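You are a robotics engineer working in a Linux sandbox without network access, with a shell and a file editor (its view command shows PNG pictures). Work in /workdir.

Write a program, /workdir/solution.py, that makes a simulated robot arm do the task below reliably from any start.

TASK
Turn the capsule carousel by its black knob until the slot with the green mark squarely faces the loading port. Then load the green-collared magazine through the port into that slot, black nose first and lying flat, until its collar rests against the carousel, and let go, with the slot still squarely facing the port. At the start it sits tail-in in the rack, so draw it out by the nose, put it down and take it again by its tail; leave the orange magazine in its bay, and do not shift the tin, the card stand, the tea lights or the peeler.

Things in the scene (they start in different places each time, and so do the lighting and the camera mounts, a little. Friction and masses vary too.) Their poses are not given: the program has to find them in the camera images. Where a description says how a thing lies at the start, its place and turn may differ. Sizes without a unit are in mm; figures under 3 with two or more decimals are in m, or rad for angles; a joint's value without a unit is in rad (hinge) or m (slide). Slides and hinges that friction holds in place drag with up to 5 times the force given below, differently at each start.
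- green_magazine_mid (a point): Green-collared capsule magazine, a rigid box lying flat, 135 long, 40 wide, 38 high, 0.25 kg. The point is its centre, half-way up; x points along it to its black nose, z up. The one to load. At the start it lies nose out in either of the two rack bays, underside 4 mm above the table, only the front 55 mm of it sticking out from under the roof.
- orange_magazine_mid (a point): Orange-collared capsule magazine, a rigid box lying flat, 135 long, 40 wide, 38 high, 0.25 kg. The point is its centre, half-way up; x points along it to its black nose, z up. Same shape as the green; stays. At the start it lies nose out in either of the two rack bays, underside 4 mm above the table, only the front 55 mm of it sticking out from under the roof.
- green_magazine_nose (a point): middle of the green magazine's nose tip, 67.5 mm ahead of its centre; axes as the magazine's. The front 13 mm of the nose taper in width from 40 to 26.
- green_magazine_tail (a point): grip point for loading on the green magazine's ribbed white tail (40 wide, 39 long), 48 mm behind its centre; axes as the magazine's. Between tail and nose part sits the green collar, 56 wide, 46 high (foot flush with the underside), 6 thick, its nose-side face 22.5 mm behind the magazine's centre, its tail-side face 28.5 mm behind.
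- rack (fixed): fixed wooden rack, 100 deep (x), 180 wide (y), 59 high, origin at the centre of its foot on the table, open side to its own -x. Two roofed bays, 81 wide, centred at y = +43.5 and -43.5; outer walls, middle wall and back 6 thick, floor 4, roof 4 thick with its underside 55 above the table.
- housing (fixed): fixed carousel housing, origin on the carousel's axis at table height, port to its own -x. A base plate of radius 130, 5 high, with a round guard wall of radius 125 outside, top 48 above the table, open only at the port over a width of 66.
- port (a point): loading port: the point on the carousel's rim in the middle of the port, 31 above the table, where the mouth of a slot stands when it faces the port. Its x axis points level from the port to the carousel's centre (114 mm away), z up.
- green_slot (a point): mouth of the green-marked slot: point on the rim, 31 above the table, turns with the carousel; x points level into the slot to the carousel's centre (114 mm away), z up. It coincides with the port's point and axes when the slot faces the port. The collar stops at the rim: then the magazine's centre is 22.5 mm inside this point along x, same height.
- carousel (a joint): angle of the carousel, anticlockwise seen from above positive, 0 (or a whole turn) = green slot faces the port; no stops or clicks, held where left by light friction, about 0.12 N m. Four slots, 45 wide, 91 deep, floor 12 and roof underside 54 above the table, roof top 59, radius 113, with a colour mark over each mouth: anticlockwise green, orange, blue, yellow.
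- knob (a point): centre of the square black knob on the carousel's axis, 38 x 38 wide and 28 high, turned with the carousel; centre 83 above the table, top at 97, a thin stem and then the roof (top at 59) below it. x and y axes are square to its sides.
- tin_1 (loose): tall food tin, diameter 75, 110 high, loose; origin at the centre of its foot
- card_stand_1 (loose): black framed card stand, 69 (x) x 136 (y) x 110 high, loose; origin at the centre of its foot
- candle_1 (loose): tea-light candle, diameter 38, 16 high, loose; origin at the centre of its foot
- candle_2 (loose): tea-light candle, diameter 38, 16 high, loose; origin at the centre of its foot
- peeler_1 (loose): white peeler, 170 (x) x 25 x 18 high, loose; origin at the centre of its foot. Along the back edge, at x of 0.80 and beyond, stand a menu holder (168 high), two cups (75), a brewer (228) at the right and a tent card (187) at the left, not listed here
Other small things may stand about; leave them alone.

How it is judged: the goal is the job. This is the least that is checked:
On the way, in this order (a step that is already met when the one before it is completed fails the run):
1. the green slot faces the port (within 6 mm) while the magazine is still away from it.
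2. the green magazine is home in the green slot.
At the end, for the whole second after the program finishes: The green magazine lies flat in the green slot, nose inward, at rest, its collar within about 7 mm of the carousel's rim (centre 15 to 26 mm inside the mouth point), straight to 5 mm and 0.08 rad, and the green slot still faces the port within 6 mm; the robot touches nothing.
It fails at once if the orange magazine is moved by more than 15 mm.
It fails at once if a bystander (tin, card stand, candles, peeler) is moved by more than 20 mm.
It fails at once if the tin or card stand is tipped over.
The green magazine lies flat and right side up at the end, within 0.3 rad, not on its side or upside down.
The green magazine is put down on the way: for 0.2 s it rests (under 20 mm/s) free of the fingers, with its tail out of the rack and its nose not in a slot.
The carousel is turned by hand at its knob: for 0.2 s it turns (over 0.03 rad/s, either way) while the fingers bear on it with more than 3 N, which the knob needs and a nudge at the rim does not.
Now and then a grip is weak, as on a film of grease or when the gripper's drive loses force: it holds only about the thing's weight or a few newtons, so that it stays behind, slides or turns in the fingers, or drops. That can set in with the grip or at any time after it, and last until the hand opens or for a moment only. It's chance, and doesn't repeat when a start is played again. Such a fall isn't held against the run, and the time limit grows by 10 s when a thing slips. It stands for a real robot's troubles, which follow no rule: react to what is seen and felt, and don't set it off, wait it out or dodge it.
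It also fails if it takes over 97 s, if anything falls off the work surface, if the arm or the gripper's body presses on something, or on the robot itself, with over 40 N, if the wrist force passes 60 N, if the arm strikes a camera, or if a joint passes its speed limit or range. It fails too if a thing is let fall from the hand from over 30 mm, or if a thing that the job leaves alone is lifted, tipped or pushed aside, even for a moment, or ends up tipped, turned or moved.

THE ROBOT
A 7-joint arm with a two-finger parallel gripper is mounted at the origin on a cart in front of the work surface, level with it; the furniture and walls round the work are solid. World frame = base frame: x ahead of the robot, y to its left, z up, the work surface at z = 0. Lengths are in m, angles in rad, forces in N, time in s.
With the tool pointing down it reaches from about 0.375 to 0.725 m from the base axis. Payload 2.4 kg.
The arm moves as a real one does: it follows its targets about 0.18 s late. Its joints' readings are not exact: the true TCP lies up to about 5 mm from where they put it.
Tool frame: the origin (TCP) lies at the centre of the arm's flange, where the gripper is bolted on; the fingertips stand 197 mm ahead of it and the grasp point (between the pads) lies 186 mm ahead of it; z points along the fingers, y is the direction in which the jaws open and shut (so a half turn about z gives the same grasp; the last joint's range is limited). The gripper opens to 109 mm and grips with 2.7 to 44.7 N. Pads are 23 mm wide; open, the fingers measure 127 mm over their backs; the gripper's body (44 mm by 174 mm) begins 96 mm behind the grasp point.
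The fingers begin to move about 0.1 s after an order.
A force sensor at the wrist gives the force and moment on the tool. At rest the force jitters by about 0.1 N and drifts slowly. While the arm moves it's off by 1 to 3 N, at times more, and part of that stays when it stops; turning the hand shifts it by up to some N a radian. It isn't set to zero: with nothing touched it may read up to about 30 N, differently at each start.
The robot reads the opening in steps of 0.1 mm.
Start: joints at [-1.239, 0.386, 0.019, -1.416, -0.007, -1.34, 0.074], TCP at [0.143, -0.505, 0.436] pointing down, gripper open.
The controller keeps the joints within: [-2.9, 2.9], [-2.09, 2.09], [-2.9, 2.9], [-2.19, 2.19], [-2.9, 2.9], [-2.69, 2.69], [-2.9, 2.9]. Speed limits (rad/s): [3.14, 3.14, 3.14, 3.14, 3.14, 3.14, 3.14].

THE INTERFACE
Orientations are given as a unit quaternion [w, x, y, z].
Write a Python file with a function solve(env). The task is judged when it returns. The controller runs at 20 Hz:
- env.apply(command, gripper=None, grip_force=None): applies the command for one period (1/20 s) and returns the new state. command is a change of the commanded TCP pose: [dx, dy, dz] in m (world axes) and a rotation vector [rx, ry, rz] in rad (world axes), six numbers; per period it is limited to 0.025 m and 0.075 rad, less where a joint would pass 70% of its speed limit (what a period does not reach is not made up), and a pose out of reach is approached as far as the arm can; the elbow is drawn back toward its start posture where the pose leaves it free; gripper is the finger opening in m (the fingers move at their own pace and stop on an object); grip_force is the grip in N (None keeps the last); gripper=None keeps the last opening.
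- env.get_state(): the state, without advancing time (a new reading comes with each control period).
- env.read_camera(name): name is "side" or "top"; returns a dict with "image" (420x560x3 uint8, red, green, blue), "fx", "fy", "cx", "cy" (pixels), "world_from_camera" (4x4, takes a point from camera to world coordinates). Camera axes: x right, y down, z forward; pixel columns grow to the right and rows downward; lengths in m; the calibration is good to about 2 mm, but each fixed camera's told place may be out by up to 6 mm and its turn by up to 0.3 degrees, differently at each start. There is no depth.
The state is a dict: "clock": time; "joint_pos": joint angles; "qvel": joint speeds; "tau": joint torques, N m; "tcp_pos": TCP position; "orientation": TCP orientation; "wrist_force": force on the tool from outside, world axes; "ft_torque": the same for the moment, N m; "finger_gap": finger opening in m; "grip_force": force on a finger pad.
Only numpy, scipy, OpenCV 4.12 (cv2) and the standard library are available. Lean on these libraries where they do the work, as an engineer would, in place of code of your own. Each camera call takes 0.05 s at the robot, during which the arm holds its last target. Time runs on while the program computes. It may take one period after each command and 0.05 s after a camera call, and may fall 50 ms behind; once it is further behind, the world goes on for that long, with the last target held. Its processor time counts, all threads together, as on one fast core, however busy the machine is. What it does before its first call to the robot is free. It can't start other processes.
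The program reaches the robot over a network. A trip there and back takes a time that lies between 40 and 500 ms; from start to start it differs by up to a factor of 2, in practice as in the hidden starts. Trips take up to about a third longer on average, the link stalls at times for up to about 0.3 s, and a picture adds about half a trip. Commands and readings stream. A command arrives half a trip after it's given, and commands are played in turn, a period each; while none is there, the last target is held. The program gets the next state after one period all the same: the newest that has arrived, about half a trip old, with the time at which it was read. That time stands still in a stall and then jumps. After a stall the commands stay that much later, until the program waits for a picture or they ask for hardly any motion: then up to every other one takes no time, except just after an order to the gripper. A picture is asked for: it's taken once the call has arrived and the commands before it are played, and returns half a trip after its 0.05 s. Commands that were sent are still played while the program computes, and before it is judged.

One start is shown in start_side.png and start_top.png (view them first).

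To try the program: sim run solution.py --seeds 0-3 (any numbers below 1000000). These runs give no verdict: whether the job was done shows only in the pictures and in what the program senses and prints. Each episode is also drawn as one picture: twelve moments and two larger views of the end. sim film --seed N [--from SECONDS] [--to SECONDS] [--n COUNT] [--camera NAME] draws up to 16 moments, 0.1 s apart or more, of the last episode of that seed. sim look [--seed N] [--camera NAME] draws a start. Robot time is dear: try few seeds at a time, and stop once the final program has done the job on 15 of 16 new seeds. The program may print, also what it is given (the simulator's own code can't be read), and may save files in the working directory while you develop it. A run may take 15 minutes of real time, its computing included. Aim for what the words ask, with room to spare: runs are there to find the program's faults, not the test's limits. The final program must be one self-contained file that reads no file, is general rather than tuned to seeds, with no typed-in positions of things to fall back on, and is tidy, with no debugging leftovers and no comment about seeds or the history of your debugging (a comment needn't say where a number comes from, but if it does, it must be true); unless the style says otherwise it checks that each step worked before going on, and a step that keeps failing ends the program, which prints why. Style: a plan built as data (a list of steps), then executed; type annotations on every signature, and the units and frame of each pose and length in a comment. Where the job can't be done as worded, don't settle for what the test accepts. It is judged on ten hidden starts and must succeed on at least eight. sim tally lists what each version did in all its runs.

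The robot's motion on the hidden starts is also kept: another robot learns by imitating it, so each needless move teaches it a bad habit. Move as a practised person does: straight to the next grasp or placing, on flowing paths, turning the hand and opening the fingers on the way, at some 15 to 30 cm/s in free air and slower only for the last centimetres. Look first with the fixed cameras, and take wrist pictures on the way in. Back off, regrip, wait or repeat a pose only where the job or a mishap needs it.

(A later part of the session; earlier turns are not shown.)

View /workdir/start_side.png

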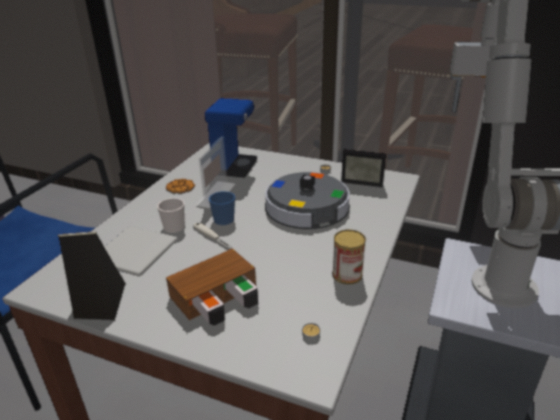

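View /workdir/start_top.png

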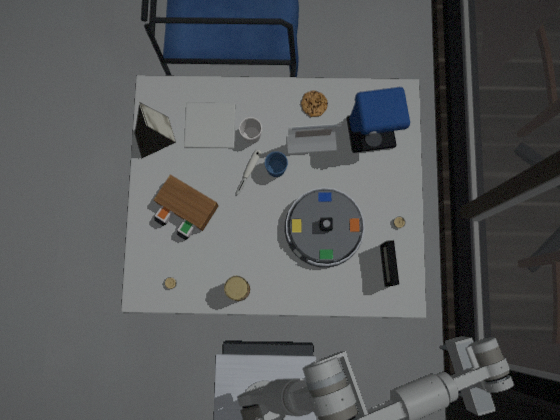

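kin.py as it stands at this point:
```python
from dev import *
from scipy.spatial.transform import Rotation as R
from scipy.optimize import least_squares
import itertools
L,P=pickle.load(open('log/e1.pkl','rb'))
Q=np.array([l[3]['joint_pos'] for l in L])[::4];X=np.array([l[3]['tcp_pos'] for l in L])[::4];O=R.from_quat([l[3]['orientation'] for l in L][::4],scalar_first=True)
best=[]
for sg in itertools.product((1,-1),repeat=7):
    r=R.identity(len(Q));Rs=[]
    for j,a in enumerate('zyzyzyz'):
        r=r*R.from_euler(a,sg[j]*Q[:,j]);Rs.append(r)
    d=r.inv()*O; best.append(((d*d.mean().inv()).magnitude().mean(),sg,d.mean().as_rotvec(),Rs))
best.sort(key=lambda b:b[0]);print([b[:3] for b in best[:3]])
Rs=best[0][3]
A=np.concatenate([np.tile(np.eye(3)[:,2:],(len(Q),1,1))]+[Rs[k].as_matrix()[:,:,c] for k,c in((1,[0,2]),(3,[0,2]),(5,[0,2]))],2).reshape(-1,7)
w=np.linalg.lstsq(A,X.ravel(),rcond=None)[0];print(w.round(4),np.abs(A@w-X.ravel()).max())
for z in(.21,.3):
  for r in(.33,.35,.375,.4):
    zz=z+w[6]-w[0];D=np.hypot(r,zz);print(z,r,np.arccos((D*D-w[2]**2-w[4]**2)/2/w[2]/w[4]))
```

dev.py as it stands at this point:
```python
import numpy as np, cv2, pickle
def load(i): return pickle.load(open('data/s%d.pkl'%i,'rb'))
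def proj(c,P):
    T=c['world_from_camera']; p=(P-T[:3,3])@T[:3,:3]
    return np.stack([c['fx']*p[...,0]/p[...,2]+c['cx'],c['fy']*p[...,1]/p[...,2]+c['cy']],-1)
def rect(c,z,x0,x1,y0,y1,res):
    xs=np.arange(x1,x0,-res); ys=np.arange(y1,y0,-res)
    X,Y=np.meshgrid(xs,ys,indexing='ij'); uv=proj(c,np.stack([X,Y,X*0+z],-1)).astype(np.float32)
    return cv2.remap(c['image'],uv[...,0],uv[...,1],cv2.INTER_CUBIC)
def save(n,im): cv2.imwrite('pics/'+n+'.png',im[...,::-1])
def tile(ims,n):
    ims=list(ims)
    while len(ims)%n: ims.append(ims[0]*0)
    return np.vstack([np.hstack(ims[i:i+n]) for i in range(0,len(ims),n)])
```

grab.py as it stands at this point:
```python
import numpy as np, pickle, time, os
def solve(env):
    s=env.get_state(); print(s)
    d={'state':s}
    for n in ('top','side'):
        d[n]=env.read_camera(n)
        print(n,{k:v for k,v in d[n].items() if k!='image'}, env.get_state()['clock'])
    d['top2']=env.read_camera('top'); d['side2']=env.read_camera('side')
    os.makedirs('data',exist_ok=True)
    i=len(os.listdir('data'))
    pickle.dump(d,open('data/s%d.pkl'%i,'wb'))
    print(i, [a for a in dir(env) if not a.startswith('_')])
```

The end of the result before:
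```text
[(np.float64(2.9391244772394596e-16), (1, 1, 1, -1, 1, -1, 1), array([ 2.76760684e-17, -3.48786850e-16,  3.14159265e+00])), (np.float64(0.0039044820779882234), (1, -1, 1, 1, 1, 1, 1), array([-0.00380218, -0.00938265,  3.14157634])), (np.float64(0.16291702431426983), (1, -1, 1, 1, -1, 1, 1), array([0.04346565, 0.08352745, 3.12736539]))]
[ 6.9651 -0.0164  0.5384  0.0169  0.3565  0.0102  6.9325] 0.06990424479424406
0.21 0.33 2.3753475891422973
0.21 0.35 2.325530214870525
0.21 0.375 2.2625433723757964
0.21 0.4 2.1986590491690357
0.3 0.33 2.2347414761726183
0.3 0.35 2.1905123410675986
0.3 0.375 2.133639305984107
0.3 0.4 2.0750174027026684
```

```bash
cd /workdir; cat >> kin.py <<'E'
print('---')
for b in best[:2]:
  Rs=b[3]
  A=np.concatenate([np.tile(np.eye(3)[:,2:],(len(Q),1,1))]+[Rs[k].as_matrix()[:,:,c] for k,c in((0,[0,1]),(1,[2]),(2,[0,1]),(3,[2]),(4,[0,1]))],2).reshape(-1,9)
  w=np.linalg.lstsq(A,X.ravel(),rcond=None)[0];print(w.round(4),np.abs(A@w-X.ravel()).max())
E
python3 kin.py | sed -n '/---/,$p'
cat > mklooks.py <<'E'
from dev import *
from scipy.optimize import least_squares
from scipy.spatial.transform import Rotation as R
def corners(im):
    g=cv2.GaussianBlur(im.mean(2).astype(np.float32),(0,0),1)
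    t=np.median(g[150:300,150:400]); 
    m=(g>t*0.88).astype(np.uint8); m[335:]=0
    m=cv2.morphologyEx(m,cv2.MORPH_OPEN,np.ones((5,5)))
    n,lab,st,_=cv2.connectedComponentsWithStats(m); k=1+st[1:,4].argmax()
    c=cv2.findContours((lab==k).astype(np.uint8),cv2.RETR_EXTERNAL,cv2.CHAIN_APPROX_NONE)[0][0]
    p=cv2.approxPolyN(cv2.convexHull(c).astype(np.float32),4).reshape(4,2)
    d=p-p.mean(0); return p[np.argsort(np.arctan2(d[:,1],d[:,0]))]
def unproj(c,uv,z):
    T=c['world_from_camera']; d=np.c_[(uv[:,0]-c['cx'])/c['fx'],(uv[:,1]-c['cy'])/c['fy'],np.ones(len(uv))]@T[:3,:3].T
    return T[:3,3]+d*((z-T[2,3])/d[:,2:])
W=np.median([unproj(load(i)['top'],corners(load(i)['top']['image']),0) for i in range(16)],0);print(W)
T0=np.mean([load(i)['top']['world_from_camera'] for i in range(16)],0); print(np.std([load(i)['top']['world_from_camera'][:3,3] for i in range(16)],0))
for s in range(100,200):
    im=cv2.imread('looks/t%d.png'%s)[...,::-1].copy(); p=corners(im); c=dict(load(0)['top']); c['image']=im
    def mk(v):
        T=np.eye(4);T[:3,:3]=(R.from_rotvec(v[:3])*R.from_matrix(T0[:3,:3])).as_matrix();T[:3,3]=T0[:3,3]+v[3:];c['world_from_camera']=T;return c
    r=least_squares(lambda v:np.r_[(proj(mk(v),W)-p).ravel(),v[3:]/.015],np.zeros(6)); mk(r.x)
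    if r.cost>8: print(s,r.cost); continue
    pickle.dump({'top':c},open('data/s%d.pkl'%s,'wb'))
E
python3 mklooks.py
```

```text
---
[ 8.530e-02  4.000e-04  6.450e-02  4.665e-01  4.000e-04 -6.300e-02
  3.555e-01 -2.000e-04 -3.750e-02] 0.0014552148371733686
[ 0.295   0.5237  0.2135 -0.1798 -0.0829 -0.4182 -0.0898  0.1258  0.1867] 0.1914951399894832
[[ 1.07984136  0.46697581  0.        ]
 [ 1.07932562 -0.50588221  0.        ]
 [ 0.27615927 -0.50420768  0.        ]
 [ 0.27688093  0.46810869  0.        ]]
[0.01076965 0.00837038 0.01370688]
106 2708.860231824147
110 1542.6513021306437
111 8.251944227505065
123 775.509795293346
134 872.4157191725186
151 5148.210182496673
154 7778.5106864587015
184 2933.2721206505216
```

```bash
cd /workdir; cat > per1.py <<'E'
from dev import *
import glob,re
from scipy import ndimage
class View:
    def __init__(s,c):
        s.c=c; im=c['image'].astype(np.float32)
        X,Y=np.meshgrid(np.arange(.3,.8,.02),np.arange(-.45,.45,.02)); uv=proj(c,np.stack([X,Y,0*X],-1)).round().astype(int).reshape(-1,2)
        px=im[uv[:,1].clip(0,419),uv[:,0].clip(0,559)]; b=px.sum(1); s.im=im/np.median(px[b>np.median(b)],0)
    def plan(s,z,lo,hi,res):
        X,Y=np.meshgrid(np.arange(lo[0],hi[0],res),np.arange(lo[1],hi[1],res)); uv=proj(s.c,np.stack([X,Y,0*X+z],-1)).astype(np.float32)
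        return cv2.remap(s.im,uv[...,0],uv[...,1],cv2.INTER_LINEAR),X+1j*Y
def blobs(m,Z,res):
    n,lab,st,_=cv2.connectedComponentsWithStats(m.astype(np.uint8))
    return [Z[lab==k] for k in range(1,n) if st[k,4]*res*res>3e-4]
def hue(im,lo,hi,s):
    h=cv2.cvtColor(im,cv2.COLOR_RGB2HSV); return (h[...,0]>lo)&(h[...,0]<hi)&(h[...,1]>s)&(h[...,2]*h[...,1]>.08)
def scene(c):
    v=View(c);res=.002;lo,hi=(.29,-.5),(.8,.5)
    im,Z=v.plan(.059,lo,hi,res)
    G=blobs(hue(im,100,165,.25),Z,res);B=blobs(hue(im,200,240,.3),Z,res)
    g,b=min(((g.mean(),b.mean()) for g in G for b in B),key=lambda t:abs(abs(t[0]-t[1])-.185))
    cc=(g+b)/2
    a=np.radians(np.arange(0,360,.25));r=np.arange(.118,.127,.001)
    Pp=cc+r[:,None]*np.exp(1j*a); uv=proj(c,np.stack([Pp.real,Pp.imag,0*Pp.real+.005],-1)).astype(np.float32)
    ring=cv2.remap(v.im.min(2),uv[...,0],uv[...,1],cv2.INTER_LINEAR).mean(0)
    k=np.r_[-np.ones(24)/48,np.zeros(4),np.ones(57)/57,np.zeros(4),-np.ones(24)/48]
    sc=ndimage.correlate1d(ring,k,mode='wrap'); pa=a[sc.argmax()]
    second=sc[np.abs(np.angle(np.exp(1j*(a-pa))))>.3].max()
    W=max(blobs(cv2.morphologyEx(hue(im,10,36,.3).astype(np.uint8),cv2.MORPH_OPEN,np.ones((21,21))),Z,res),key=len)
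    (x,y),(w,h),an=cv2.minAreaRect((np.c_[W.real,W.imag]*1e3).astype(np.float32)); rc=(x+1j*y)/1e3; an=np.radians(an+(90 if w>h else 0))
    gp=min(G,key=lambda p:abs(p.mean()-rc)); 
    if ((gp.mean()-rc)*np.exp(-1j*an)).real>0: an+=np.pi
    an=np.angle(np.exp(1j*an))
    im2,_=v.plan(.042,lo,hi,res); gp=min(blobs(hue(im2,100,165,.25),Z,res),key=lambda p:abs(p.mean()-rc)); l=(gp-rc)*np.exp(-1j*an)
    im3,_=v.plan(.11,lo,hi,res); yel=hue(im3,36,66,.15)&(abs(Z-cc)>.12)
    def disc(m,r):
        k=cv2.getStructuringElement(cv2.MORPH_ELLIPSE,(int(r/res)*2+1,)*2); return cv2.filter2D(m.astype(np.float32),-1,k/k.sum())
    s=disc(yel,.0375); tin=Z.flat[s.argmax()]
    im4,_=v.plan(.016,lo,hi,res); cs=[p.mean() for p in blobs(hue(im4,36,66,.15)&(abs(Z-cc)>.125)&(abs(Z-tin)>.05),Z,res) if 7e-4<len(p)*res*res<2e-3]
    im5,_=v.plan(.055,lo,hi,res); val=cv2.blur(im5.max(2),(7,7)); val[(abs(Z-cc)<.135)|(abs(Z-rc)<.15)|(Z.real>.75)]=1; th=val.min()+.1
    cd=max(blobs((im5.max(2)<th)&(abs(Z-cc)>.13)&(abs(Z-rc)>.15)&(Z.real<.75),Z,res),key=len); (x,y),(w,h),ca=cv2.minAreaRect((np.c_[cd.real,cd.imag]*1e3).astype(np.float32))
    return dict(cc=cc,rm=abs(g-b)/2,ga=np.angle(g-b),pa=pa,ps=(sc.max(),second),rc=rc,ra=an,front=l.real.min(),lat=l.imag.mean(),tin=tin,ts=s.max(),cs=cs,card=(x+1j*y)/1e3,cw=(max(w,h),min(w,h)),ca=np.radians(ca+(90 if w>h else 0)),th=th)
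ids=sorted(int(re.findall(r'\d+',f)[0]) for f in glob.glob('data/*.pkl'))
def boxd(p,c,a,hx,hy):
    l=(p-c)*np.exp(-1j*a); dx=abs(l.real)-hx;dy=abs(l.imag)-hy; return np.hypot(np.maximum(dx,0),np.maximum(dy,0))+np.minimum(np.maximum(dx,dy),0)
if __name__=='__main__':
  for i in ids:
    s=scene(load(i)['top'])
    cor=(np.arange(.114,.2485,.002)[:,None]+1j*np.array([-.02,.02])).ravel(); cor=np.r_[cor,.2485+1j*np.arange(-.02,.021,.005)]*np.exp(1j*s['pa'])+s['cc']
    dr=(np.arange(-.19,-.1,.002)[:,None]+1j*(s['lat']+np.array([-.025,0,.025]))).ravel()*np.exp(1j*s['ra'])+s['rc']
    f=lambda P:'%4.0f %4.0f %4.0f'%(1e3*(abs(P-s['tin']).min()-.0375),1e3*boxd(P,s['card'],s['ca'],.0345,.068).min(),1e3*min([abs(P-c).min()-.019 for c in s['cs']]+[1]))
    print('%3d c %.3f %.3f rm %.1f pa %3.0f (%.2f %.2f) turn %4.0f | rack %.3f %.3f %3.0f fr %.0f lat %3.0f | tin %.2f n%d card %3.0f %2.0f %.2f | port %s rack %4.0f | draw %s'%(i,s['cc'].real,s['cc'].imag,s['rm']*1e3,np.degrees(s['pa']),*s['ps'],np.degrees(np.angle(np.exp(1j*(s['pa']-s['ga'])))),s['rc'].real,s['rc'].imag,np.degrees(s['ra']),s['front']*1e3,s['lat']*1e3,s['ts'],len(s['cs']),*s['cw'],s['th'],f(cor),1e3*boxd(cor,s['rc'],s['ra'],.05,.09).min(),f(dr)))
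E
python3 per1.py
```

```text
  0 c 0.659 -0.179 rm 92.2 pa 123 (0.56 0.19) turn  100 | rack 0.606 0.275  18 fr -82 lat -42 | tin 0.99 n2 card 135 36 0.21 | port  103  167  258 rack  142 | draw   14  321  125
  1 c 0.583 -0.098 rm 92.1 pa 143 (0.60 0.20) turn  -71 | rack 0.619 0.197   8 fr -83 lat -41 | tin 0.99 n2 card 135 34 0.19 | port   -8  184  241 rack  137 | draw   33  320  177
  2 c 0.646 -0.115 rm 91.8 pa 155 (0.48 0.09) turn -128 | rack 0.500 0.358  18 fr -86 lat  46 | tin 0.98 n2 card 137 35 0.20 | port   65  153  270 rack  255 | draw  192  507  -13
  3 c 0.574 -0.253 rm 92.3 pa 126 (0.57 0.16) turn  156 | rack 0.569 0.166 -32 fr -82 lat -39 | tin 0.99 n2 card 139 29 0.23 | port  114  -34  234 rack  150 | draw   73  229   60
  4 c 0.660 -0.158 rm 91.6 pa 125 (0.44 0.17) turn  154 | rack 0.581 0.219  -8 fr -83 lat  49 | tin 0.99 n2 card 139 34 0.19 | port   83  187  244 rack   78 | draw  160  491  -10
  5 c 0.660 -0.136 rm 91.9 pa 133 (0.48 0.13) turn  -60 | rack 0.580 0.353  -2 fr -82 lat  51 | tin 0.99 n2 card 135 34 0.17 | port   63  196  220 rack  206 | draw  272  622   89
  6 c 0.654 -0.175 rm 92.2 pa 136 (0.37 0.10) turn   54 | rack 0.511 0.351  27 fr -85 lat  44 | tin 0.99 n3 card 136 38 0.41 | port   74  155  259 rack  236 | draw  190  497    3
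  7 c 0.660 -0.127 rm 92.1 pa 130 (0.48 0.16) turn -125 | rack 0.651 0.268  24 fr -81 lat  43 | tin 0.99 n2 card 134 37 0.17 | port   79  174  240 rack  156 | draw   88  385   79
  8 c 0.642 -0.123 rm 92.2 pa 150 (0.48 0.14) turn   85 | rack 0.592 0.288  -0 fr -86 lat  43 | tin 1.00 n3 card 134 36 0.18 | port   60  189  230 rack  208 | draw  158  548   51
  9 c 0.668 -0.179 rm 91.8 pa 128 (0.53 0.14) turn  179 | rack 0.604 0.289  -0 fr -82 lat -40 | tin 0.98 n2 card 138 36 0.41 | port  182  152  244 rack  170 | draw   66  381  105
 10 c 0.672 -0.176 rm 92.0 pa 149 (0.39 0.12) turn  125 | rack 0.579 0.336  -0 fr -85 lat -33 | tin 0.99 n3 card 145 29 0.19 | port  119  111  258 rack  284 | draw  137  468   28
 11 c 0.616 -0.115 rm 91.9 pa 124 (0.63 0.19) turn  -85 | rack 0.515 0.185  31 fr -81 lat -44 | tin 0.98 n2 card 141 32 0.19 | port   57  251  185 rack    9 | draw  -33  249  147
 12 c 0.618 -0.057 rm 92.3 pa 129 (0.46 0.19) turn -138 | rack 0.617 0.292  17 fr -82 lat -42 | tin 1.00 n2 card 134 35 0.19 | port   81  227  191 rack  118 | draw  121  366  112
 13 c 0.671 -0.130 rm 92.4 pa 132 (0.44 0.16) turn  -66 | rack 0.558 0.327  27 fr -80 lat -40 | tin 0.99 n2 card 136 40 0.39 | port   62  225  277 rack  158 | draw   17  438   80
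 14 c 0.662 -0.164 rm 92.0 pa 152 (0.59 0.12) turn  145 | rack 0.518 0.234 -15 fr -91 lat -33 | tin 1.00 n2 card 142 29 0.20 | port  141  101  177 rack  184 | draw   45  368   50
 15 c 0.656 -0.130 rm 91.9 pa 124 (0.33 0.13) turn  164 | rack 0.576 0.195   2 fr -82 lat -46 | tin 1.00 n2 card 137 38 0.43 | port  107  192  316 rack   17 | draw  -10  304  200
100 c 0.663 -0.151 rm 91.9 pa 124 (0.41 0.13) turn   57 | rack 0.656 0.220  -0 fr -86 lat  48 | tin 0.98 n2 card 145 34 0.46 | port   73  160  255 rack   90 | draw   96  446   88
101 c 0.667 -0.170 rm 91.8 pa 143 (0.47 0.14) turn -123 | rack 0.545 0.206  -5 fr -85 lat  47 | tin 1.00 n2 card 137 37 0.18 | port  101  129  257 rack  127 | draw  145  422   18
102 c 0.646 -0.037 rm 91.7 pa 133 (0.55 0.17) turn  133 | rack 0.543 0.244   2 fr -83 lat -42 | tin 0.98 n2 card 137 39 0.37 | port   44  342  156 rack   -1 | draw   -6  456   30
103 c 0.527 -0.106 rm 92.1 pa 152 (0.48 0.16) turn   88 | rack 0.631 0.231 -14 fr -83 lat  48 | tin 0.99 n3 card 139 34 0.18 | port   45  201  259 rack  228 | draw  185  568   52
104 c 0.664 -0.141 rm 92.3 pa 127 (0.46 0.21) turn -145 | rack 0.609 0.331   4 fr -82 lat -43 | tin 0.98 n2 card 141 35 0.20 | port   73  247  259 rack  173 | draw   85  460   13
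105 c 0.655 -0.120 rm 91.8 pa 140 (0.41 0.13) turn -150 | rack 0.569 0.221 -12 fr -85 lat -40 | tin 0.99 n2 card 134 38 0.18 | port   37  229  255 rack   92 | draw   48  427   44
107 c 0.655 -0.158 rm 92.2 pa 148 (0.51 0.11) turn -175 | rack 0.601 0.267 -13 fr -89 lat -34 | tin 0.99 n2 card 135 40 0.18 | port  148  137  221 rack  214 | draw   90  469   50
108 c 0.664 -0.149 rm 92.1 pa 134 (0.56 0.19) turn -109 | rack 0.630 0.203  10 fr -81 lat  45 | tin 0.99 n2 card 137 37 0.20 | port   75  184  302 rack  110 | draw   64  412  101
109 c 0.652 -0.132 rm 92.1 pa 134 (0.56 0.20) turn  156 | rack 0.601 0.354  -0 fr -85 lat -39 | tin 0.99 n2 card 134 38 0.21 | port   79  176  281 rack  211 | draw  127  491   59
112 c 0.628 -0.155 rm 92.2 pa 123 (0.54 0.16) turn  -66 | rack 0.571 0.362  -0 fr -83 lat -42 | tin 0.99 n2 card 135 38 0.21 | port   42  182  277 rack  208 | draw  177  519   13
113 c 0.520 -0.096 rm 91.7 pa 143 (0.34 0.12) turn -167 | rack 0.574 0.242 -13 fr -82 lat  47 | tin 0.98 n2 card 145 31 0.35 | port   32  177  265 rack  180 | draw  151  513   25
114 c 0.659 -0.187 rm 92.0 pa 147 (0.38 0.11) turn  154 | rack 0.665 0.252 -11 fr -85 lat -40 | tin 0.99 n3 card 134 37 0.18 | port   94  159  218 rack  248 | draw  101  470   58
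115 c 0.657 -0.150 rm 92.2 pa 151 (0.47 0.12) turn  -46 | rack 0.590 0.243  -4 fr -85 lat  44 | tin 0.98 n2 card 139 28 0.34 | port  108  158  225 rack  187 | draw  105  454   43
116 c 0.574 -0.238 rm 91.9 pa 156 (0.40 0.08) turn -180 | rack 0.518 0.269  -0 fr -88 lat  39 | tin 0.99 n2 card 134 30 0.36 | port  190  -30  228 rack  316 | draw  145  431  -17
117 c 0.663 -0.184 rm 92.4 pa 135 (0.49 0.12) turn  178 | rack 0.565 0.264  -0 fr -83 lat  51 | tin 0.99 n2 card 133 36 0.17 | port   82  163  222 rack  168 | draw  172  513  -11
118 c 0.666 -0.123 rm 92.2 pa 130 (0.49 0.15) turn  174 | rack 0.572 0.174 -21 fr -81 lat  45 | tin 0.99 n2 card 135 36 0.19 | port   99  209  231 rack   15 | draw   76  426   51
119 c 0.668 -0.141 rm 92.0 pa 128 (0.48 0.20) turn  115 | rack 0.521 0.350  -8 fr -84 lat -37 | tin 0.99 n2 card 136 37 0.18 | port  102  222  240 rack  187 | draw  159  527   31
120 c 0.664 -0.193 rm 92.1 pa 145 (0.41 0.13) turn  162 | rack 0.649 0.272   0 fr -85 lat -40 | tin 0.99 n2 card 134 36 0.19 | port  159  100  230 rack  251 | draw   65  409  132
121 c 0.656 -0.176 rm 91.6 pa 142 (0.41 0.12) turn  157 | rack 0.644 0.233 -22 fr -83 lat -40 | tin 0.98 n2 card 137 41 0.36 | port   99  160  249 rack  199 | draw  128  449   37
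122 c 0.663 -0.186 rm 92.0 pa 130 (0.45 0.11) turn   97 | rack 0.564 0.286  -4 fr -83 lat  43 | tin 0.98 n2 card 139 36 0.44 | port   71  207  269 rack  180 | draw  234  523   10
124 c 0.661 -0.134 rm 91.9 pa 148 (0.53 0.15) turn  142 | rack 0.567 0.301  -9 fr -84 lat  46 | tin 0.99 n2 card 136 38 0.18 | port   68  199  251 rack  212 | draw  213  587    6
125 c 0.662 -0.157 rm 92.1 pa 129 (0.37 0.11) turn  -72 | rack 0.616 0.257 -25 fr -80 lat -42 | tin 0.99 n2 card 137 36 0.43 | port   66  126  244 rack  138 | draw  141  407   64
126 c 0.527 -0.066 rm 92.1 pa 156 (0.50 0.15) turn  -79 | rack 0.630 0.278  -0 fr -82 lat -46 | tin 0.98 n2 card 136 36 0.20 | port   65  193  285 rack  241 | draw   63  436   80
127 c 0.577 -0.205 rm 92.1 pa 154 (0.53 0.12) turn -129 | rack 0.599 0.338 -14 fr -85 lat  49 | tin 0.98 n2 card 136 40 0.35 | port  164  108  264 rack  380 | draw  248  667  138
128 c 0.656 -0.160 rm 92.0 pa 137 (0.58 0.16) turn  -67 | rack 0.511 0.220  18 fr -83 lat  46 | tin 1.00 n2 card 140 36 0.18 | port   80  150  291 rack   94 | draw   71  420   72
129 c 0.607 -0.259 rm 91.9 pa 153 (0.30 0.12) turn  109 | rack 0.593 0.236  18 fr -83 lat  43 | tin 0.99 n2 card 136 32 0.17 | port  187  -21  169 rack  317 | draw   89  355   88
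130 c 0.647 -0.192 rm 92.0 pa 137 (0.37 0.11) turn  116 | rack 0.644 0.178 -16 fr -85 lat -38 | tin 0.99 n2 card 135 38 0.17 | port  137  145  232 rack  145 | draw    7  398  113
131 c 0.655 -0.151 rm 92.0 pa 128 (0.40 0.16) turn  -68 | rack 0.590 0.236 -13 fr -88 lat -37 | tin 0.99 n2 card 134 38 0.18 | port   97  182  265 rack   99 | draw   64  394   27
132 c 0.554 -0.126 rm 91.9 pa 152 (0.58 0.17) turn   94 | rack 0.528 0.316  14 fr -81 lat -41 | tin 0.99 n2 card 142 35 0.17 | port   93  160  249 rack  260 | draw   81  440  103
133 c 0.667 -0.157 rm 91.7 pa 143 (0.28 0.07) turn  157 | rack 0.529 0.221  -9 fr -83 lat -41 | tin 0.98 n2 card 141 33 0.19 | port  150  205  247 rack  127 | draw    7  395   78
135 c 0.652 -0.177 rm 91.9 pa 157 (0.53 0.15) turn -105 | rack 0.595 0.184 -16 fr -83 lat  47 | tin 0.97 n2 card 135 38 0.29 | port  158   60  194 rack  193 | draw   81  417   73
136 c 0.551 -0.270 rm 92.0 pa 136 (0.33 0.09) turn   94 | rack 0.553 0.286   5 fr -84 lat -40 | tin 0.99 n2 card 137 32 0.45 | port  123   14  208 rack  301 | draw   92  361   92
137 c 0.664 -0.178 rm 92.2 pa 144 (0.48 0.13) turn -169 | rack 0.520 0.272   2 fr -91 lat  41 | tin 0.99 n2 card 139 36 0.18 | port  109  187  244 rack  196 | draw  127  531  -12
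138 c 0.652 -0.135 rm 91.8 pa 155 (0.49 0.06) turn   87 | rack 0.645 0.218  -0 fr -81 lat  47 | tin 0.98 n2 card 142 34 0.46 | port  136  104  267 rack  195 | draw   60  419  135
139 c 0.645 -0.151 rm 92.1 pa 125 (0.53 0.15) turn   64 | rack 0.542 0.346  35 fr -77 lat -43 | tin 0.98 n2 card 142 33 0.17 | port   94  225  264 rack  183 | draw   58  408   93
140 c 0.653 -0.147 rm 92.7 pa 130 (0.30 0.16) turn  155 | rack 0.549 0.177 -12 fr -86 lat -37 | tin 0.99 n2 card 133 33 0.21 | port   49  163  225 rack   39 | draw   23  306   48
141 c 0.657 -0.118 rm 91.9 pa 129 (0.39 0.20) turn  172 | rack 0.595 0.301 -10 fr -82 lat -38 | tin 0.99 n2 card 134 35 0.22 | port   56  189  253 rack  135 | draw  111  437   19
142 c 0.536 -0.086 rm 92.1 pa 156 (0.42 0.10) turn  111 | rack 0.569 0.276 -12 fr -83 lat -39 | tin 0.99 n2 card 132 36 0.27 | port   42  152  294 rack  225 | draw  123  443   57
143 c 0.645 -0.120 rm 91.9 pa 145 (0.51 0.09) turn  128 | rack 0.519 0.320  18 fr -80 lat -40 | tin 0.99 n2 card 140 38 0.38 | port   72  174  234 rack  186 | draw   84  426    0
144 c 0.626 -0.127 rm 92.0 pa 126 (0.36 0.13) turn -124 | rack 0.587 0.303  -0 fr -85 lat  44 | tin 0.98 n3 card 140 34 0.38 | port   95  230  162 rack  133 | draw  128  544   35
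145 c 0.653 -0.177 rm 91.9 pa 130 (0.50 0.16) turn   82 | rack 0.524 0.190   2 fr -84 lat -44 | tin 0.99 n2 card 137 34 0.17 | port   42  148  256 rack   74 | draw   22  284  138
146 c 0.657 -0.169 rm 91.8 pa 134 (0.15 0.15) turn   76 | rack 0.552 0.308 -25 fr -83 lat  48 | tin 0.98 n2 card 133 39 0.28 | port  131  191  257 rack  191 | draw  235  584   93
147 c 0.669 -0.136 rm 92.0 pa 142 (0.55 0.12) turn  110 | rack 0.676 0.189 -10 fr -86 lat -42 | tin 0.99 n2 card 147 30 0.17 | port  123  200  286 rack  137 | draw   66  379  185
148 c 0.655 -0.152 rm 92.3 pa 146 (0.32 0.15) turn -147 | rack 0.604 0.359  -2 fr -85 lat  48 | tin 0.99 n2 card 142 35 0.17 | port   48  154  229 rack  282 | draw  290  634   44
149 c 0.590 -0.067 rm 91.9 pa 148 (0.51 0.18) turn -166 | rack 0.523 0.332  -0 fr -85 lat  45 | tin 0.98 n2 card 135 37 0.19 | port  -27  247  180 rack  180 | draw  223  618   53
150 c 0.521 -0.137 rm 91.8 pa 134 (0.49 0.15) turn  134 | rack 0.555 0.305  -0 fr -83 lat -39 | tin 1.00 n2 card 120 34 0.16 | port   13  213  251 rack  215 | draw  118  519   19
152 c 0.527 -0.143 rm 92.1 pa 141 (0.49 0.14) turn  171 | rack 0.650 0.195 -29 fr -81 lat  48 | tin 1.00 n2 card 134 39 0.18 | port   93  186  211 rack  223 | draw  148  556  110
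153 c 0.667 -0.154 rm 91.9 pa 152 (0.52 0.07) turn -146 | rack 0.529 0.230  24 fr -85 lat  45 | tin 0.99 n2 card 137 41 0.36 | port  121  143  248 rack  161 | draw   23  404   55
155 c 0.641 -0.130 rm 92.1 pa 145 (0.49 0.13) turn -111 | rack 0.573 0.287 -16 fr -92 lat -32 | tin 0.99 n2 card 134 37 0.18 | port   93  139  245 rack  192 | draw  122  462   10
156 c 0.586 -0.237 rm 91.6 pa 125 (0.47 0.18) turn -113 | rack 0.583 0.264   6 fr -86 lat  45 | tin 0.98 n2 card 134 37 0.24 | port  122  113  229 rack  210 | draw  100  498   37
157 c 0.607 -0.047 rm 91.9 pa 130 (0.57 0.18) turn -133 | rack 0.523 0.230  -8 fr -82 lat -39 | tin 0.98 n2 card 137 37 0.20 | port   66  250  182 rack   -5 | draw   14  404   70
158 c 0.669 -0.134 rm 92.1 pa 143 (0.39 0.08) turn  118 | rack 0.593 0.347  18 fr -84 lat -40 | tin 0.97 n2 card 134 41 0.39 | port   49  161  259 rack  233 | draw   88  454   43
159 c 0.662 -0.150 rm 92.0 pa 133 (0.47 0.16) turn   54 | rack 0.563 0.261 -28 fr -81 lat -37 | tin 0.98 n2 card 134 34 0.18 | port   75  166  263 rack  128 | draw  126  417   -7
160 c 0.652 -0.150 rm 91.9 pa 145 (0.41 0.11) turn  147 | rack 0.579 0.293  -0 fr -89 lat -37 | tin 0.99 n2 card 135 37 0.35 | port   52  158  247 rack  205 | draw  124  435   45
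161 c 0.646 -0.140 rm 92.1 pa 131 (0.36 0.15) turn  159 | rack 0.553 0.230 -11 fr -83 lat  48 | tin 0.99 n2 card 135 32 0.17 | port   62  146  315 rack   88 | draw  174  420   22
162 c 0.640 -0.293 rm 91.5 pa 150 (0.37 0.15) turn  -47 | rack 0.633 0.227   7 fr -81 lat  44 | tin 0.98 n2 card 135 39 0.25 | port  208   -7  134 rack  328 | draw  117  430   38
163 c 0.660 -0.196 rm 91.9 pa 150 (0.37 0.23) turn -111 | rack 0.660 0.257  -0 fr -80 lat -50 | tin 0.98 n2 card 135 38 0.21 | port  134   80  174 rack  270 | draw   56  364   38
164 c 0.617 -0.152 rm 92.1 pa 128 (0.47 0.19) turn  -92 | rack 0.531 0.337 -22 fr -85 lat  49 | tin 0.99 n2 card 149 31 0.19 | port   55  233  251 rack  190 | draw  284  655  106
165 c 0.649 -0.152 rm 91.8 pa 155 (0.51 0.09) turn   88 | rack 0.570 0.176   7 fr -84 lat -42 | tin 0.98 n2 card 136 35 0.44 | port   93   95  214 rack  142 | draw  -30  272  135
166 c 0.657 -0.185 rm 92.0 pa 131 (0.38 0.16) turn   66 | rack 0.591 0.220   8 fr -82 lat  44 | tin 0.99 n2 card 134 36 0.18 | port   93  157  213 rack  116 | draw   67  406   63
167 c 0.588 -0.086 rm 91.9 pa 128 (0.47 0.21) turn  104 | rack 0.610 0.343  34 fr -80 lat  46 | tin 0.98 n2 card 134 39 0.19 | port   42  275  255 rack  204 | draw  128  533   92
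168 c 0.616 -0.120 rm 92.1 pa 150 (0.35 0.14) turn  156 | rack 0.572 0.275  13 fr -84 lat -42 | tin 0.99 n2 card 134 36 0.17 | port   40  113  243 rack  201 | draw   48  336   74
169 c 0.649 -0.136 rm 91.9 pa 147 (0.38 0.12) turn  -99 | rack 0.596 0.319  14 fr -83 lat -43 | tin 0.99 n2 card 112 35 0.23 | port   95  127  234 rack  235 | draw   55  396  140
170 c 0.662 -0.121 rm 92.0 pa 156 (0.62 0.11) turn  -95 | rack 0.567 0.229   8 fr -82 lat  47 | tin 0.99 n2 card 143 36 0.20 | port  112  160  276 rack  158 | draw   56  431   16
171 c 0.625 -0.037 rm 92.0 pa 132 (0.33 0.18) turn   98 | rack 0.616 0.271  11 fr -85 lat -43 | tin 0.98 n2 card 145 35 0.52 | port  -26  329  176 rack   90 | draw   15  426  107
172 c 0.564 -0.091 rm 91.9 pa 134 (0.46 0.18) turn -171 | rack 0.503 0.289  14 fr -82 lat  40 | tin 1.00 n2 card 137 43 0.18 | port   15  275  224 rack  110 | draw  109  568    0
173 c 0.531 -0.246 rm 91.9 pa 140 (0.46 0.09) turn -135 | rack 0.552 0.306  10 fr -83 lat  44 | tin 0.97 n2 card 137 27 0.45 | port  140  -34  226 rack  323 | draw  145  330  -15
174 c 0.667 -0.135 rm 92.0 pa 137 (0.48 0.15) turn  -76 | rack 0.589 0.283  -9 fr -85 lat -40 | tin 0.98 n2 card 144 37 0.38 | port   67  261  242 rack  155 | draw  120  512   21
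175 c 0.651 -0.156 rm 92.2 pa 124 (0.50 0.19) turn  -75 | rack 0.508 0.234 -15 fr -84 lat  47 | tin 0.99 n2 card 135 35 0.18 | port  125  209  268 rack   73 | draw  169  508  -18
176 c 0.664 -0.186 rm 91.9 pa 152 (0.50 0.09) turn   98 | rack 0.566 0.347  -0 fr -88 lat  41 | tin 1.00 n2 card 134 37 0.18 | port  136   89  209 rack  317 | draw  241  559   58
177 c 0.648 -0.171 rm 91.8 pa 142 (0.29 0.09) turn   98 | rack 0.570 0.258 -90 fr -58 lat -47 | tin 0.94 n2 card  42 34 0.46 | port   70   86  258 rack  210 | draw  231  560  148
178 c 0.661 -0.193 rm 92.3 pa 149 (0.56 0.10) turn -119 | rack 0.618 0.307 -14 fr -84 lat  50 | tin 1.00 n2 card 135 37 0.18 | port  155  103  177 rack  294 | draw  246  565   95
179 c 0.667 -0.121 rm 91.7 pa 128 (0.53 0.18) turn  121 | rack 0.583 0.266 -14 fr -81 lat  47 | tin 0.99 n2 card 137 42 0.22 | port   83  240  304 rack   95 | draw  199  569   70
180 c 0.652 -0.143 rm 91.9 pa 130 (0.47 0.18) turn  -93 | rack 0.620 0.215  14 fr -80 lat -41 | tin 0.99 n2 card 136 34 0.18 | port   69  177  246 rack  100 | draw   51  335  130
181 c 0.661 -0.152 rm 92.1 pa 143 (0.50 0.12) turn   81 | rack 0.569 0.317 -18 fr -85 lat  49 | tin 0.99 n2 card 139 36 0.17 | port   80  199  258 rack  228 | draw  272  614   51
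182 c 0.605 -0.291 rm 92.1 pa 132 (0.52 0.13) turn  106 | rack 0.577 0.174 -18 fr -88 lat -33 | tin 0.99 n2 card 135 40 0.19 | port  210  116  176 rack  203 | draw   -3  467   60
183 c 0.667 -0.124 rm 91.5 pa 126 (0.27 0.11) turn  111 | rack 0.560 0.277  15 fr -79 lat -41 | tin 0.98 n2 card 135 40 0.38 | port   36  275  300 rack   87 | draw   52  427  132
185 c 0.577 -0.263 rm 92.0 pa 136 (0.37 0.10) turn -131 | rack 0.507 0.210   2 fr -83 lat -44 | tin 0.99 n3 card 136 27 0.38 | port  128  -31  210 rack  199 | draw   23  228   53
186 c 0.651 -0.147 rm 92.0 pa 147 (0.40 0.09) turn  153 | rack 0.539 0.245  -8 fr -85 lat -42 | tin 0.99 n2 card 137 37 0.37 | port   39  135  282 rack  160 | draw   76  375  110
187 c 0.578 -0.111 rm 92.0 pa 133 (0.36 0.10) turn   89 | rack 0.599 0.316 -13 fr -84 lat -40 | tin 0.99 n2 card 136 37 0.16 | port    0  181  237 rack  188 | draw  138  491   14
188 c 0.601 -0.197 rm 92.1 pa 144 (0.50 0.09) turn  124 | rack 0.589 0.329  27 fr -77 lat -43 | tin 1.00 n2 card 144 31 0.19 | port  111  132  236 rack  312 | draw   98  411   69
189 c 0.649 -0.187 rm 92.0 pa 151 (0.55 0.10) turn  -83 | rack 0.537 0.171   6 fr -86 lat  43 | tin 1.00 n2 card 135 40 0.17 | port  137  149  177 rack  138 | draw   23  425   95
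190 c 0.651 -0.192 rm 92.0 pa 145 (0.27 0.11) turn  159 | rack 0.556 0.350  28 fr -77 lat -44 | tin 0.94 n2 card 144 30 0.21 | port   89   93  215 rack  296 | draw  137  378   40
191 c 0.669 -0.134 rm 91.8 pa 136 (0.60 0.13) turn  159 | rack 0.630 0.268   5 fr -81 lat -44 | tin 0.99 n2 card 134 34 0.18 | port   35  206  254 rack  150 | draw   94  381   85
192 c 0.657 -0.150 rm 92.1 pa 126 (0.51 0.16) turn   60 | rack 0.522 0.338 -11 fr -90 lat -36 | tin 0.99 n2 card 136 39 0.23 | port  123  206  280 rack  178 | draw  121  543  -12
193 c 0.649 -0.176 rm 92.2 pa 127 (0.47 0.10) turn  -63 | rack 0.665 0.225  12 fr -82 lat -43 | tin 0.99 n2 card 137 37 0.38 | port   94  163  230 rack  153 | draw  114  323  165
194 c 0.664 -0.129 rm 92.1 pa 139 (0.47 0.19) turn -168 | rack 0.582 0.343   7 fr -81 lat -44 | tin 0.99 n2 card 137 35 0.17 | port   66  203  283 rack  207 | draw  122  454   56
195 c 0.566 -0.155 rm 92.1 pa 132 (0.55 0.19) turn  154 | rack 0.562 0.319  -6 fr -83 lat -39 | tin 0.99 n2 card 139 33 0.19 | port    9  156  244 rack  213 | draw  151  484   46
196 c 0.664 -0.164 rm 92.1 pa 154 (0.33 0.11) turn  -75 | rack 0.487 0.326   9 fr -82 lat  46 | tin 0.99 n3 card 139 37 0.36 | port   80  153  189 rack  268 | draw  221  553   49
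197 c 0.668 -0.135 rm 91.9 pa 142 (0.39 0.12) turn -130 | rack 0.586 0.334 -32 fr -82 lat  47 | tin 0.96 n2 card 144 31 0.44 | port  106  143  259 rack  221 | draw  301  601  148
198 c 0.661 -0.132 rm 91.9 pa 142 (0.56 0.12) turn  107 | rack 0.572 0.191   7 fr -82 lat  44 | tin 0.98 n2 card 140 34 0.19 | port  126  195  247 rack   81 | draw   54  432   83
199 c 0.655 -0.151 rm 91.7 pa 128 (0.54 0.18) turn  170 | rack 0.555 0.218  -0 fr -83 lat  49 | tin 0.97 n2 card 139 33 0.45 | port   76  165  283 rack   70 | draw  107  386   42
```

```bash
cd /workdir; python3 -c "
from per1 import *
ims=[]
for i in (3,116,129,162,173,185,136,1,149,171,187,102,157,11,165,177,146,150,169,175):
    c=load(i)['top'];s=scene(c); m=s['cc']+.2*np.exp(1j*s['pa']) if i not in(11,165,177,175) else s['rc']-.1
    if i in (150,169): m=s['card']
    im=rect(c,.03,m.real-.2,m.real+.1999,m.imag-.2,m.imag+.1999,.001)
    im=np.clip(im*1.4,0,255).astype(np.uint8)
    P=np.array([.114-.02j,.249-.02j,.249+.02j,.114+.02j])*np.exp(1j*s['pa'])+s['cc']
    px=lambda P:np.c_[(m.imag+.2-P.imag)*1e3,(m.real+.2-P.real)*1e3].round().astype(np.int32)
    cv2.polylines(im,[px(P)],True,(255,0,255),1);cv2.polylines(im,[px(s['tin']+.0375*np.exp(1j*np.arange(0,6.3,.2)))],True,(255,0,0),1)
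    cv2.putText(im,str(i),(5,20),0,.7,(255,0,0),2);ims.append(im)
save('t',tile(ims,5))"
```

View /workdir/pics/t.png

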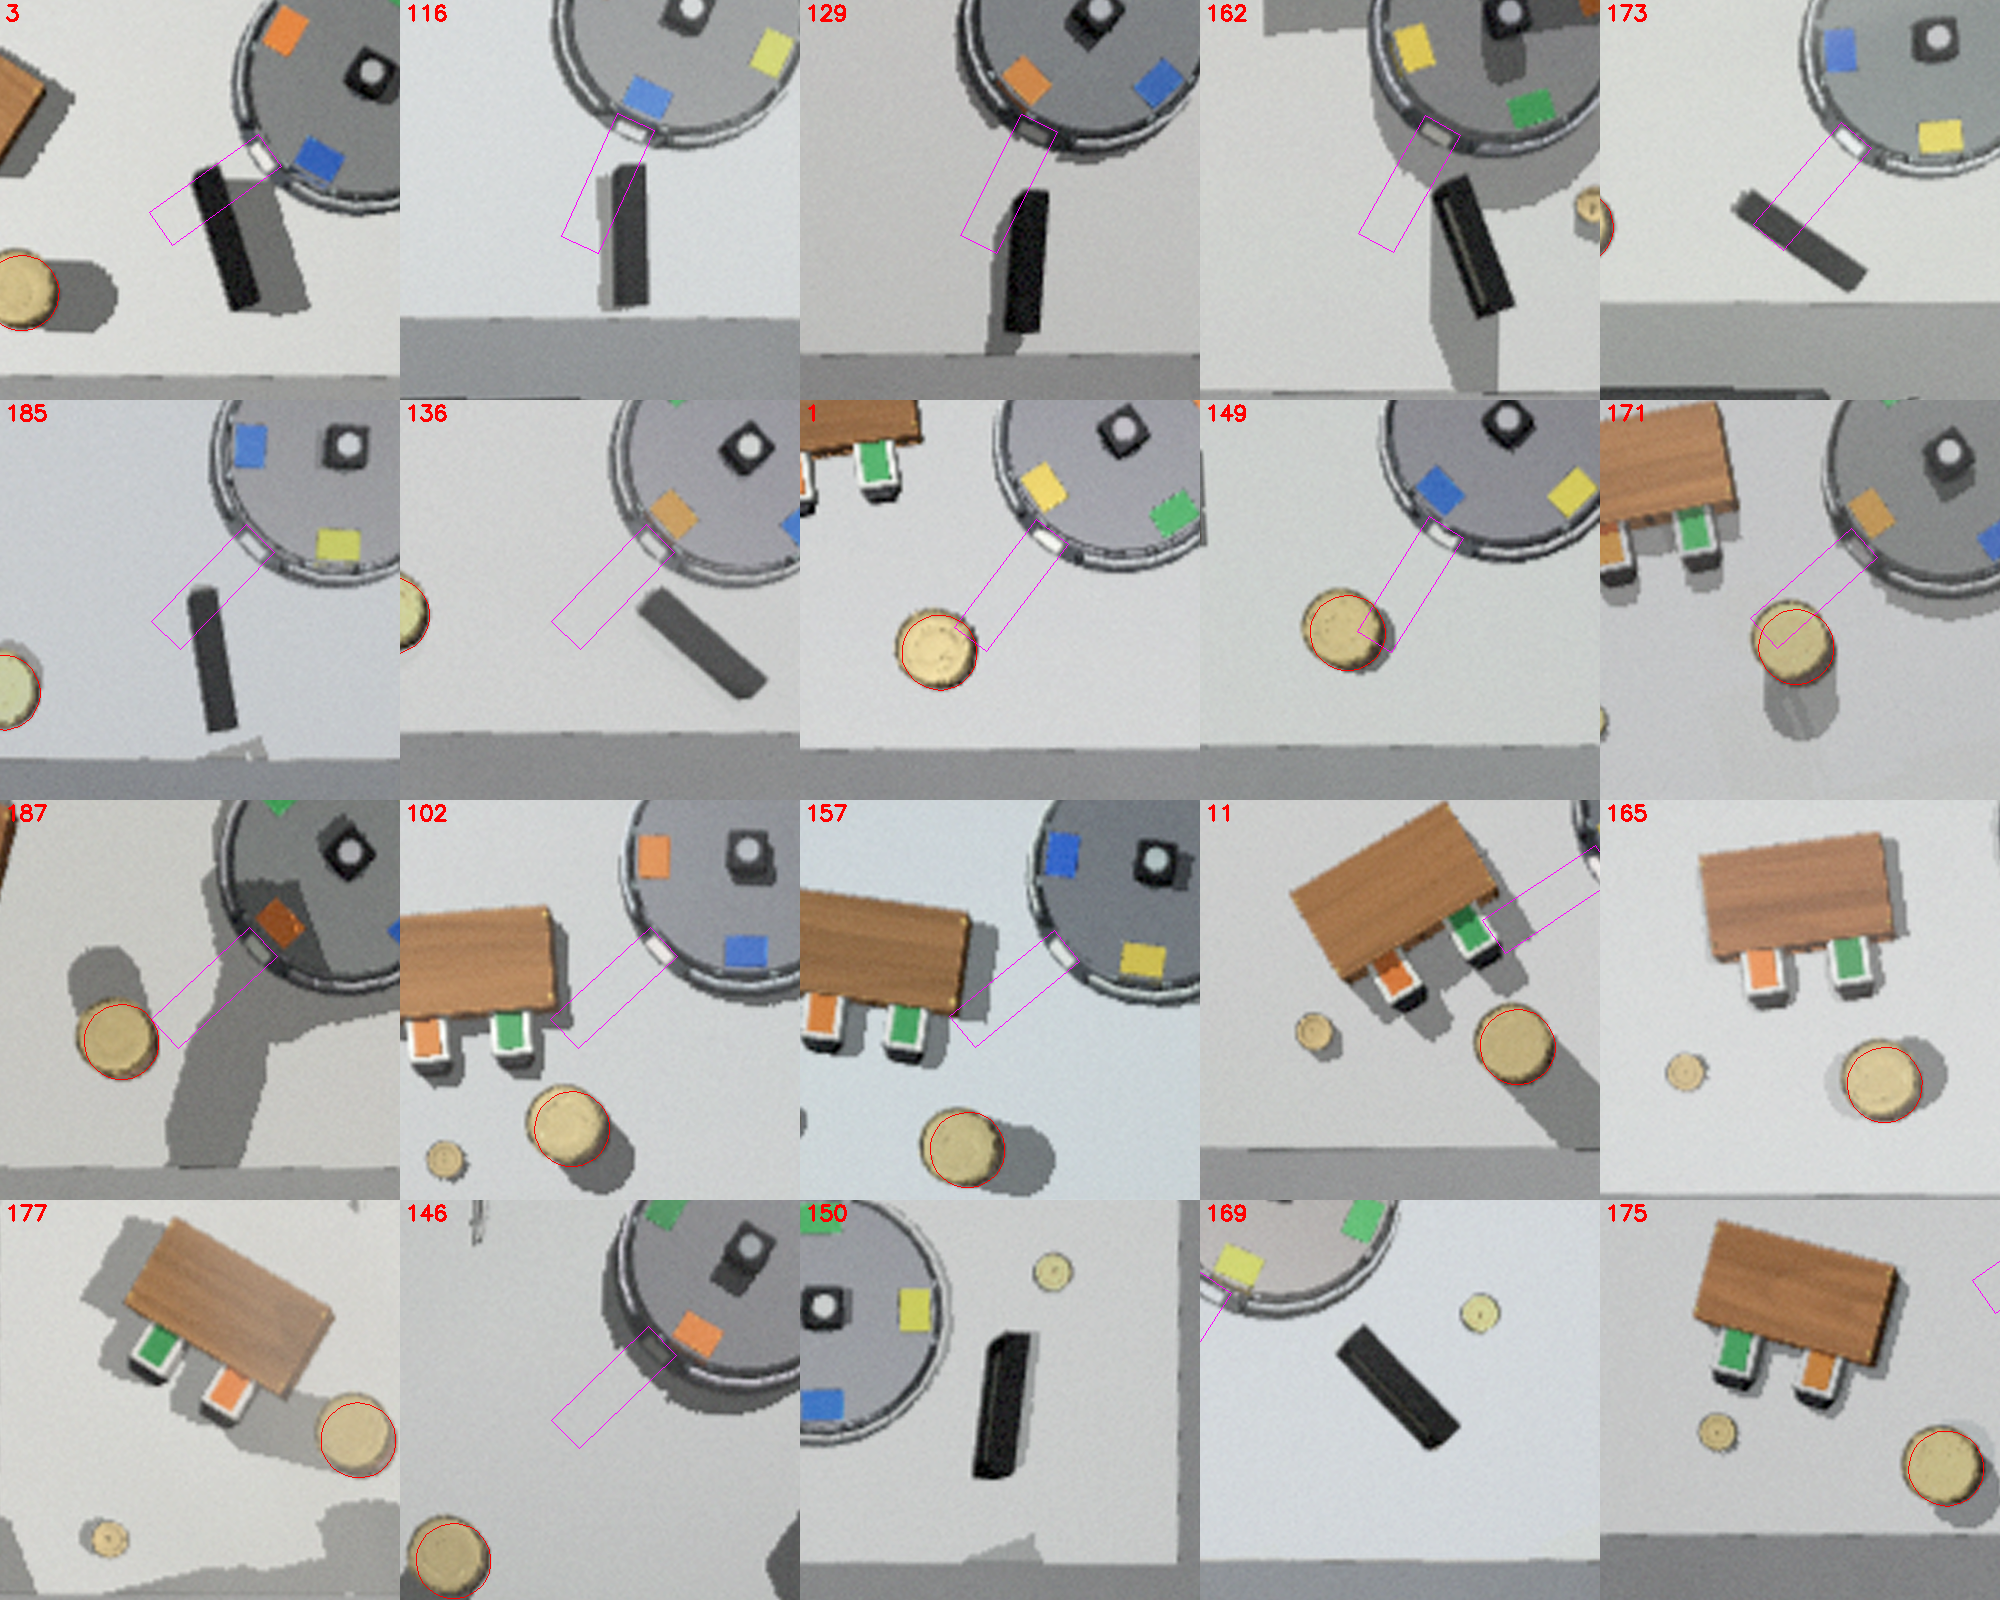

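```bash
cd /workdir; python3 -c "
from per1 import *
def un(v,cc,pa,z,r):
    a=pa+np.radians(np.arange(-35,35,.3)); P=cc+r[:,None]*np.exp(1j*a); uv=proj(v.c,np.stack([P.real,P.imag,0*P.real+z],-1)).astype(np.float32)
    return cv2.remap(v.im,uv[...,0],uv[...,1],cv2.INTER_LINEAR)
ims=[];prof=[]
r=np.arange(.104,.14,.0006)
for i in ids:
    c=load(i)['top'];s=scene(c);v=View(c)
    a=un(v,s['cc'],s['pa'],.005,r);prof.append(a.mean(2))
    im=(np.clip(a,0,1.3)**.7*210).astype(np.uint8); cv2.putText(im,str(i),(0,12),0,.4,(255,0,0),1); im[:5,117]=(255,0,0);ims.append(im)
m=np.median(prof,0); ims.append(np.dstack([(np.clip(m,0,1.3)**.7*210).astype(np.uint8)]*3))
save('t',tile(ims,7))
print(np.c_[r*1e3,m[:,100:134].mean(1)].round(2)[::2].tolist()); print(m[26:36].mean(0).round(2)[50:184:2])
"
```

View /workdir/pics/t.png

```text
[[104.0, 0.57], [105.2, 0.53], [106.4, 0.5], [107.6, 0.48], [108.8, 0.47], [110.0, 0.47], [111.2, 0.48], [112.4, 0.5], [113.6, 0.56], [114.8, 0.67], [116.0, 0.8], [117.2, 0.9], [118.4, 0.96], [119.6, 0.99], [120.8, 1.0], [122.0, 1.0], [123.2, 0.99], [124.4, 0.95], [125.6, 0.89], [126.8, 0.8], [128.0, 0.73], [129.2, 0.73], [130.4, 0.79], [131.6, 0.87], [132.8, 0.94], [134.0, 0.98], [135.2, 0.99], [136.4, 1.0], [137.6, 1.0], [138.8, 1.0], [140.0, 1.0]]
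[0.34 0.3  0.26 0.24 0.23 0.25 0.29 0.33 0.37 0.4  0.41 0.42 0.43 0.43
 0.43 0.43 0.43 0.43 0.44 0.47 0.55 0.67 0.8  0.9  0.95 0.98 0.98 0.98
 0.98 0.98 0.98 0.98 0.98 0.98 0.98 0.98 0.98 0.98 0.98 0.98 0.98 0.98
 0.98 0.93 0.85 0.75 0.63 0.54 0.48 0.45 0.44 0.44 0.44 0.43 0.43 0.43
 0.42 0.41 0.38 0.35 0.32 0.29 0.29 0.3  0.32 0.37 0.42]
```

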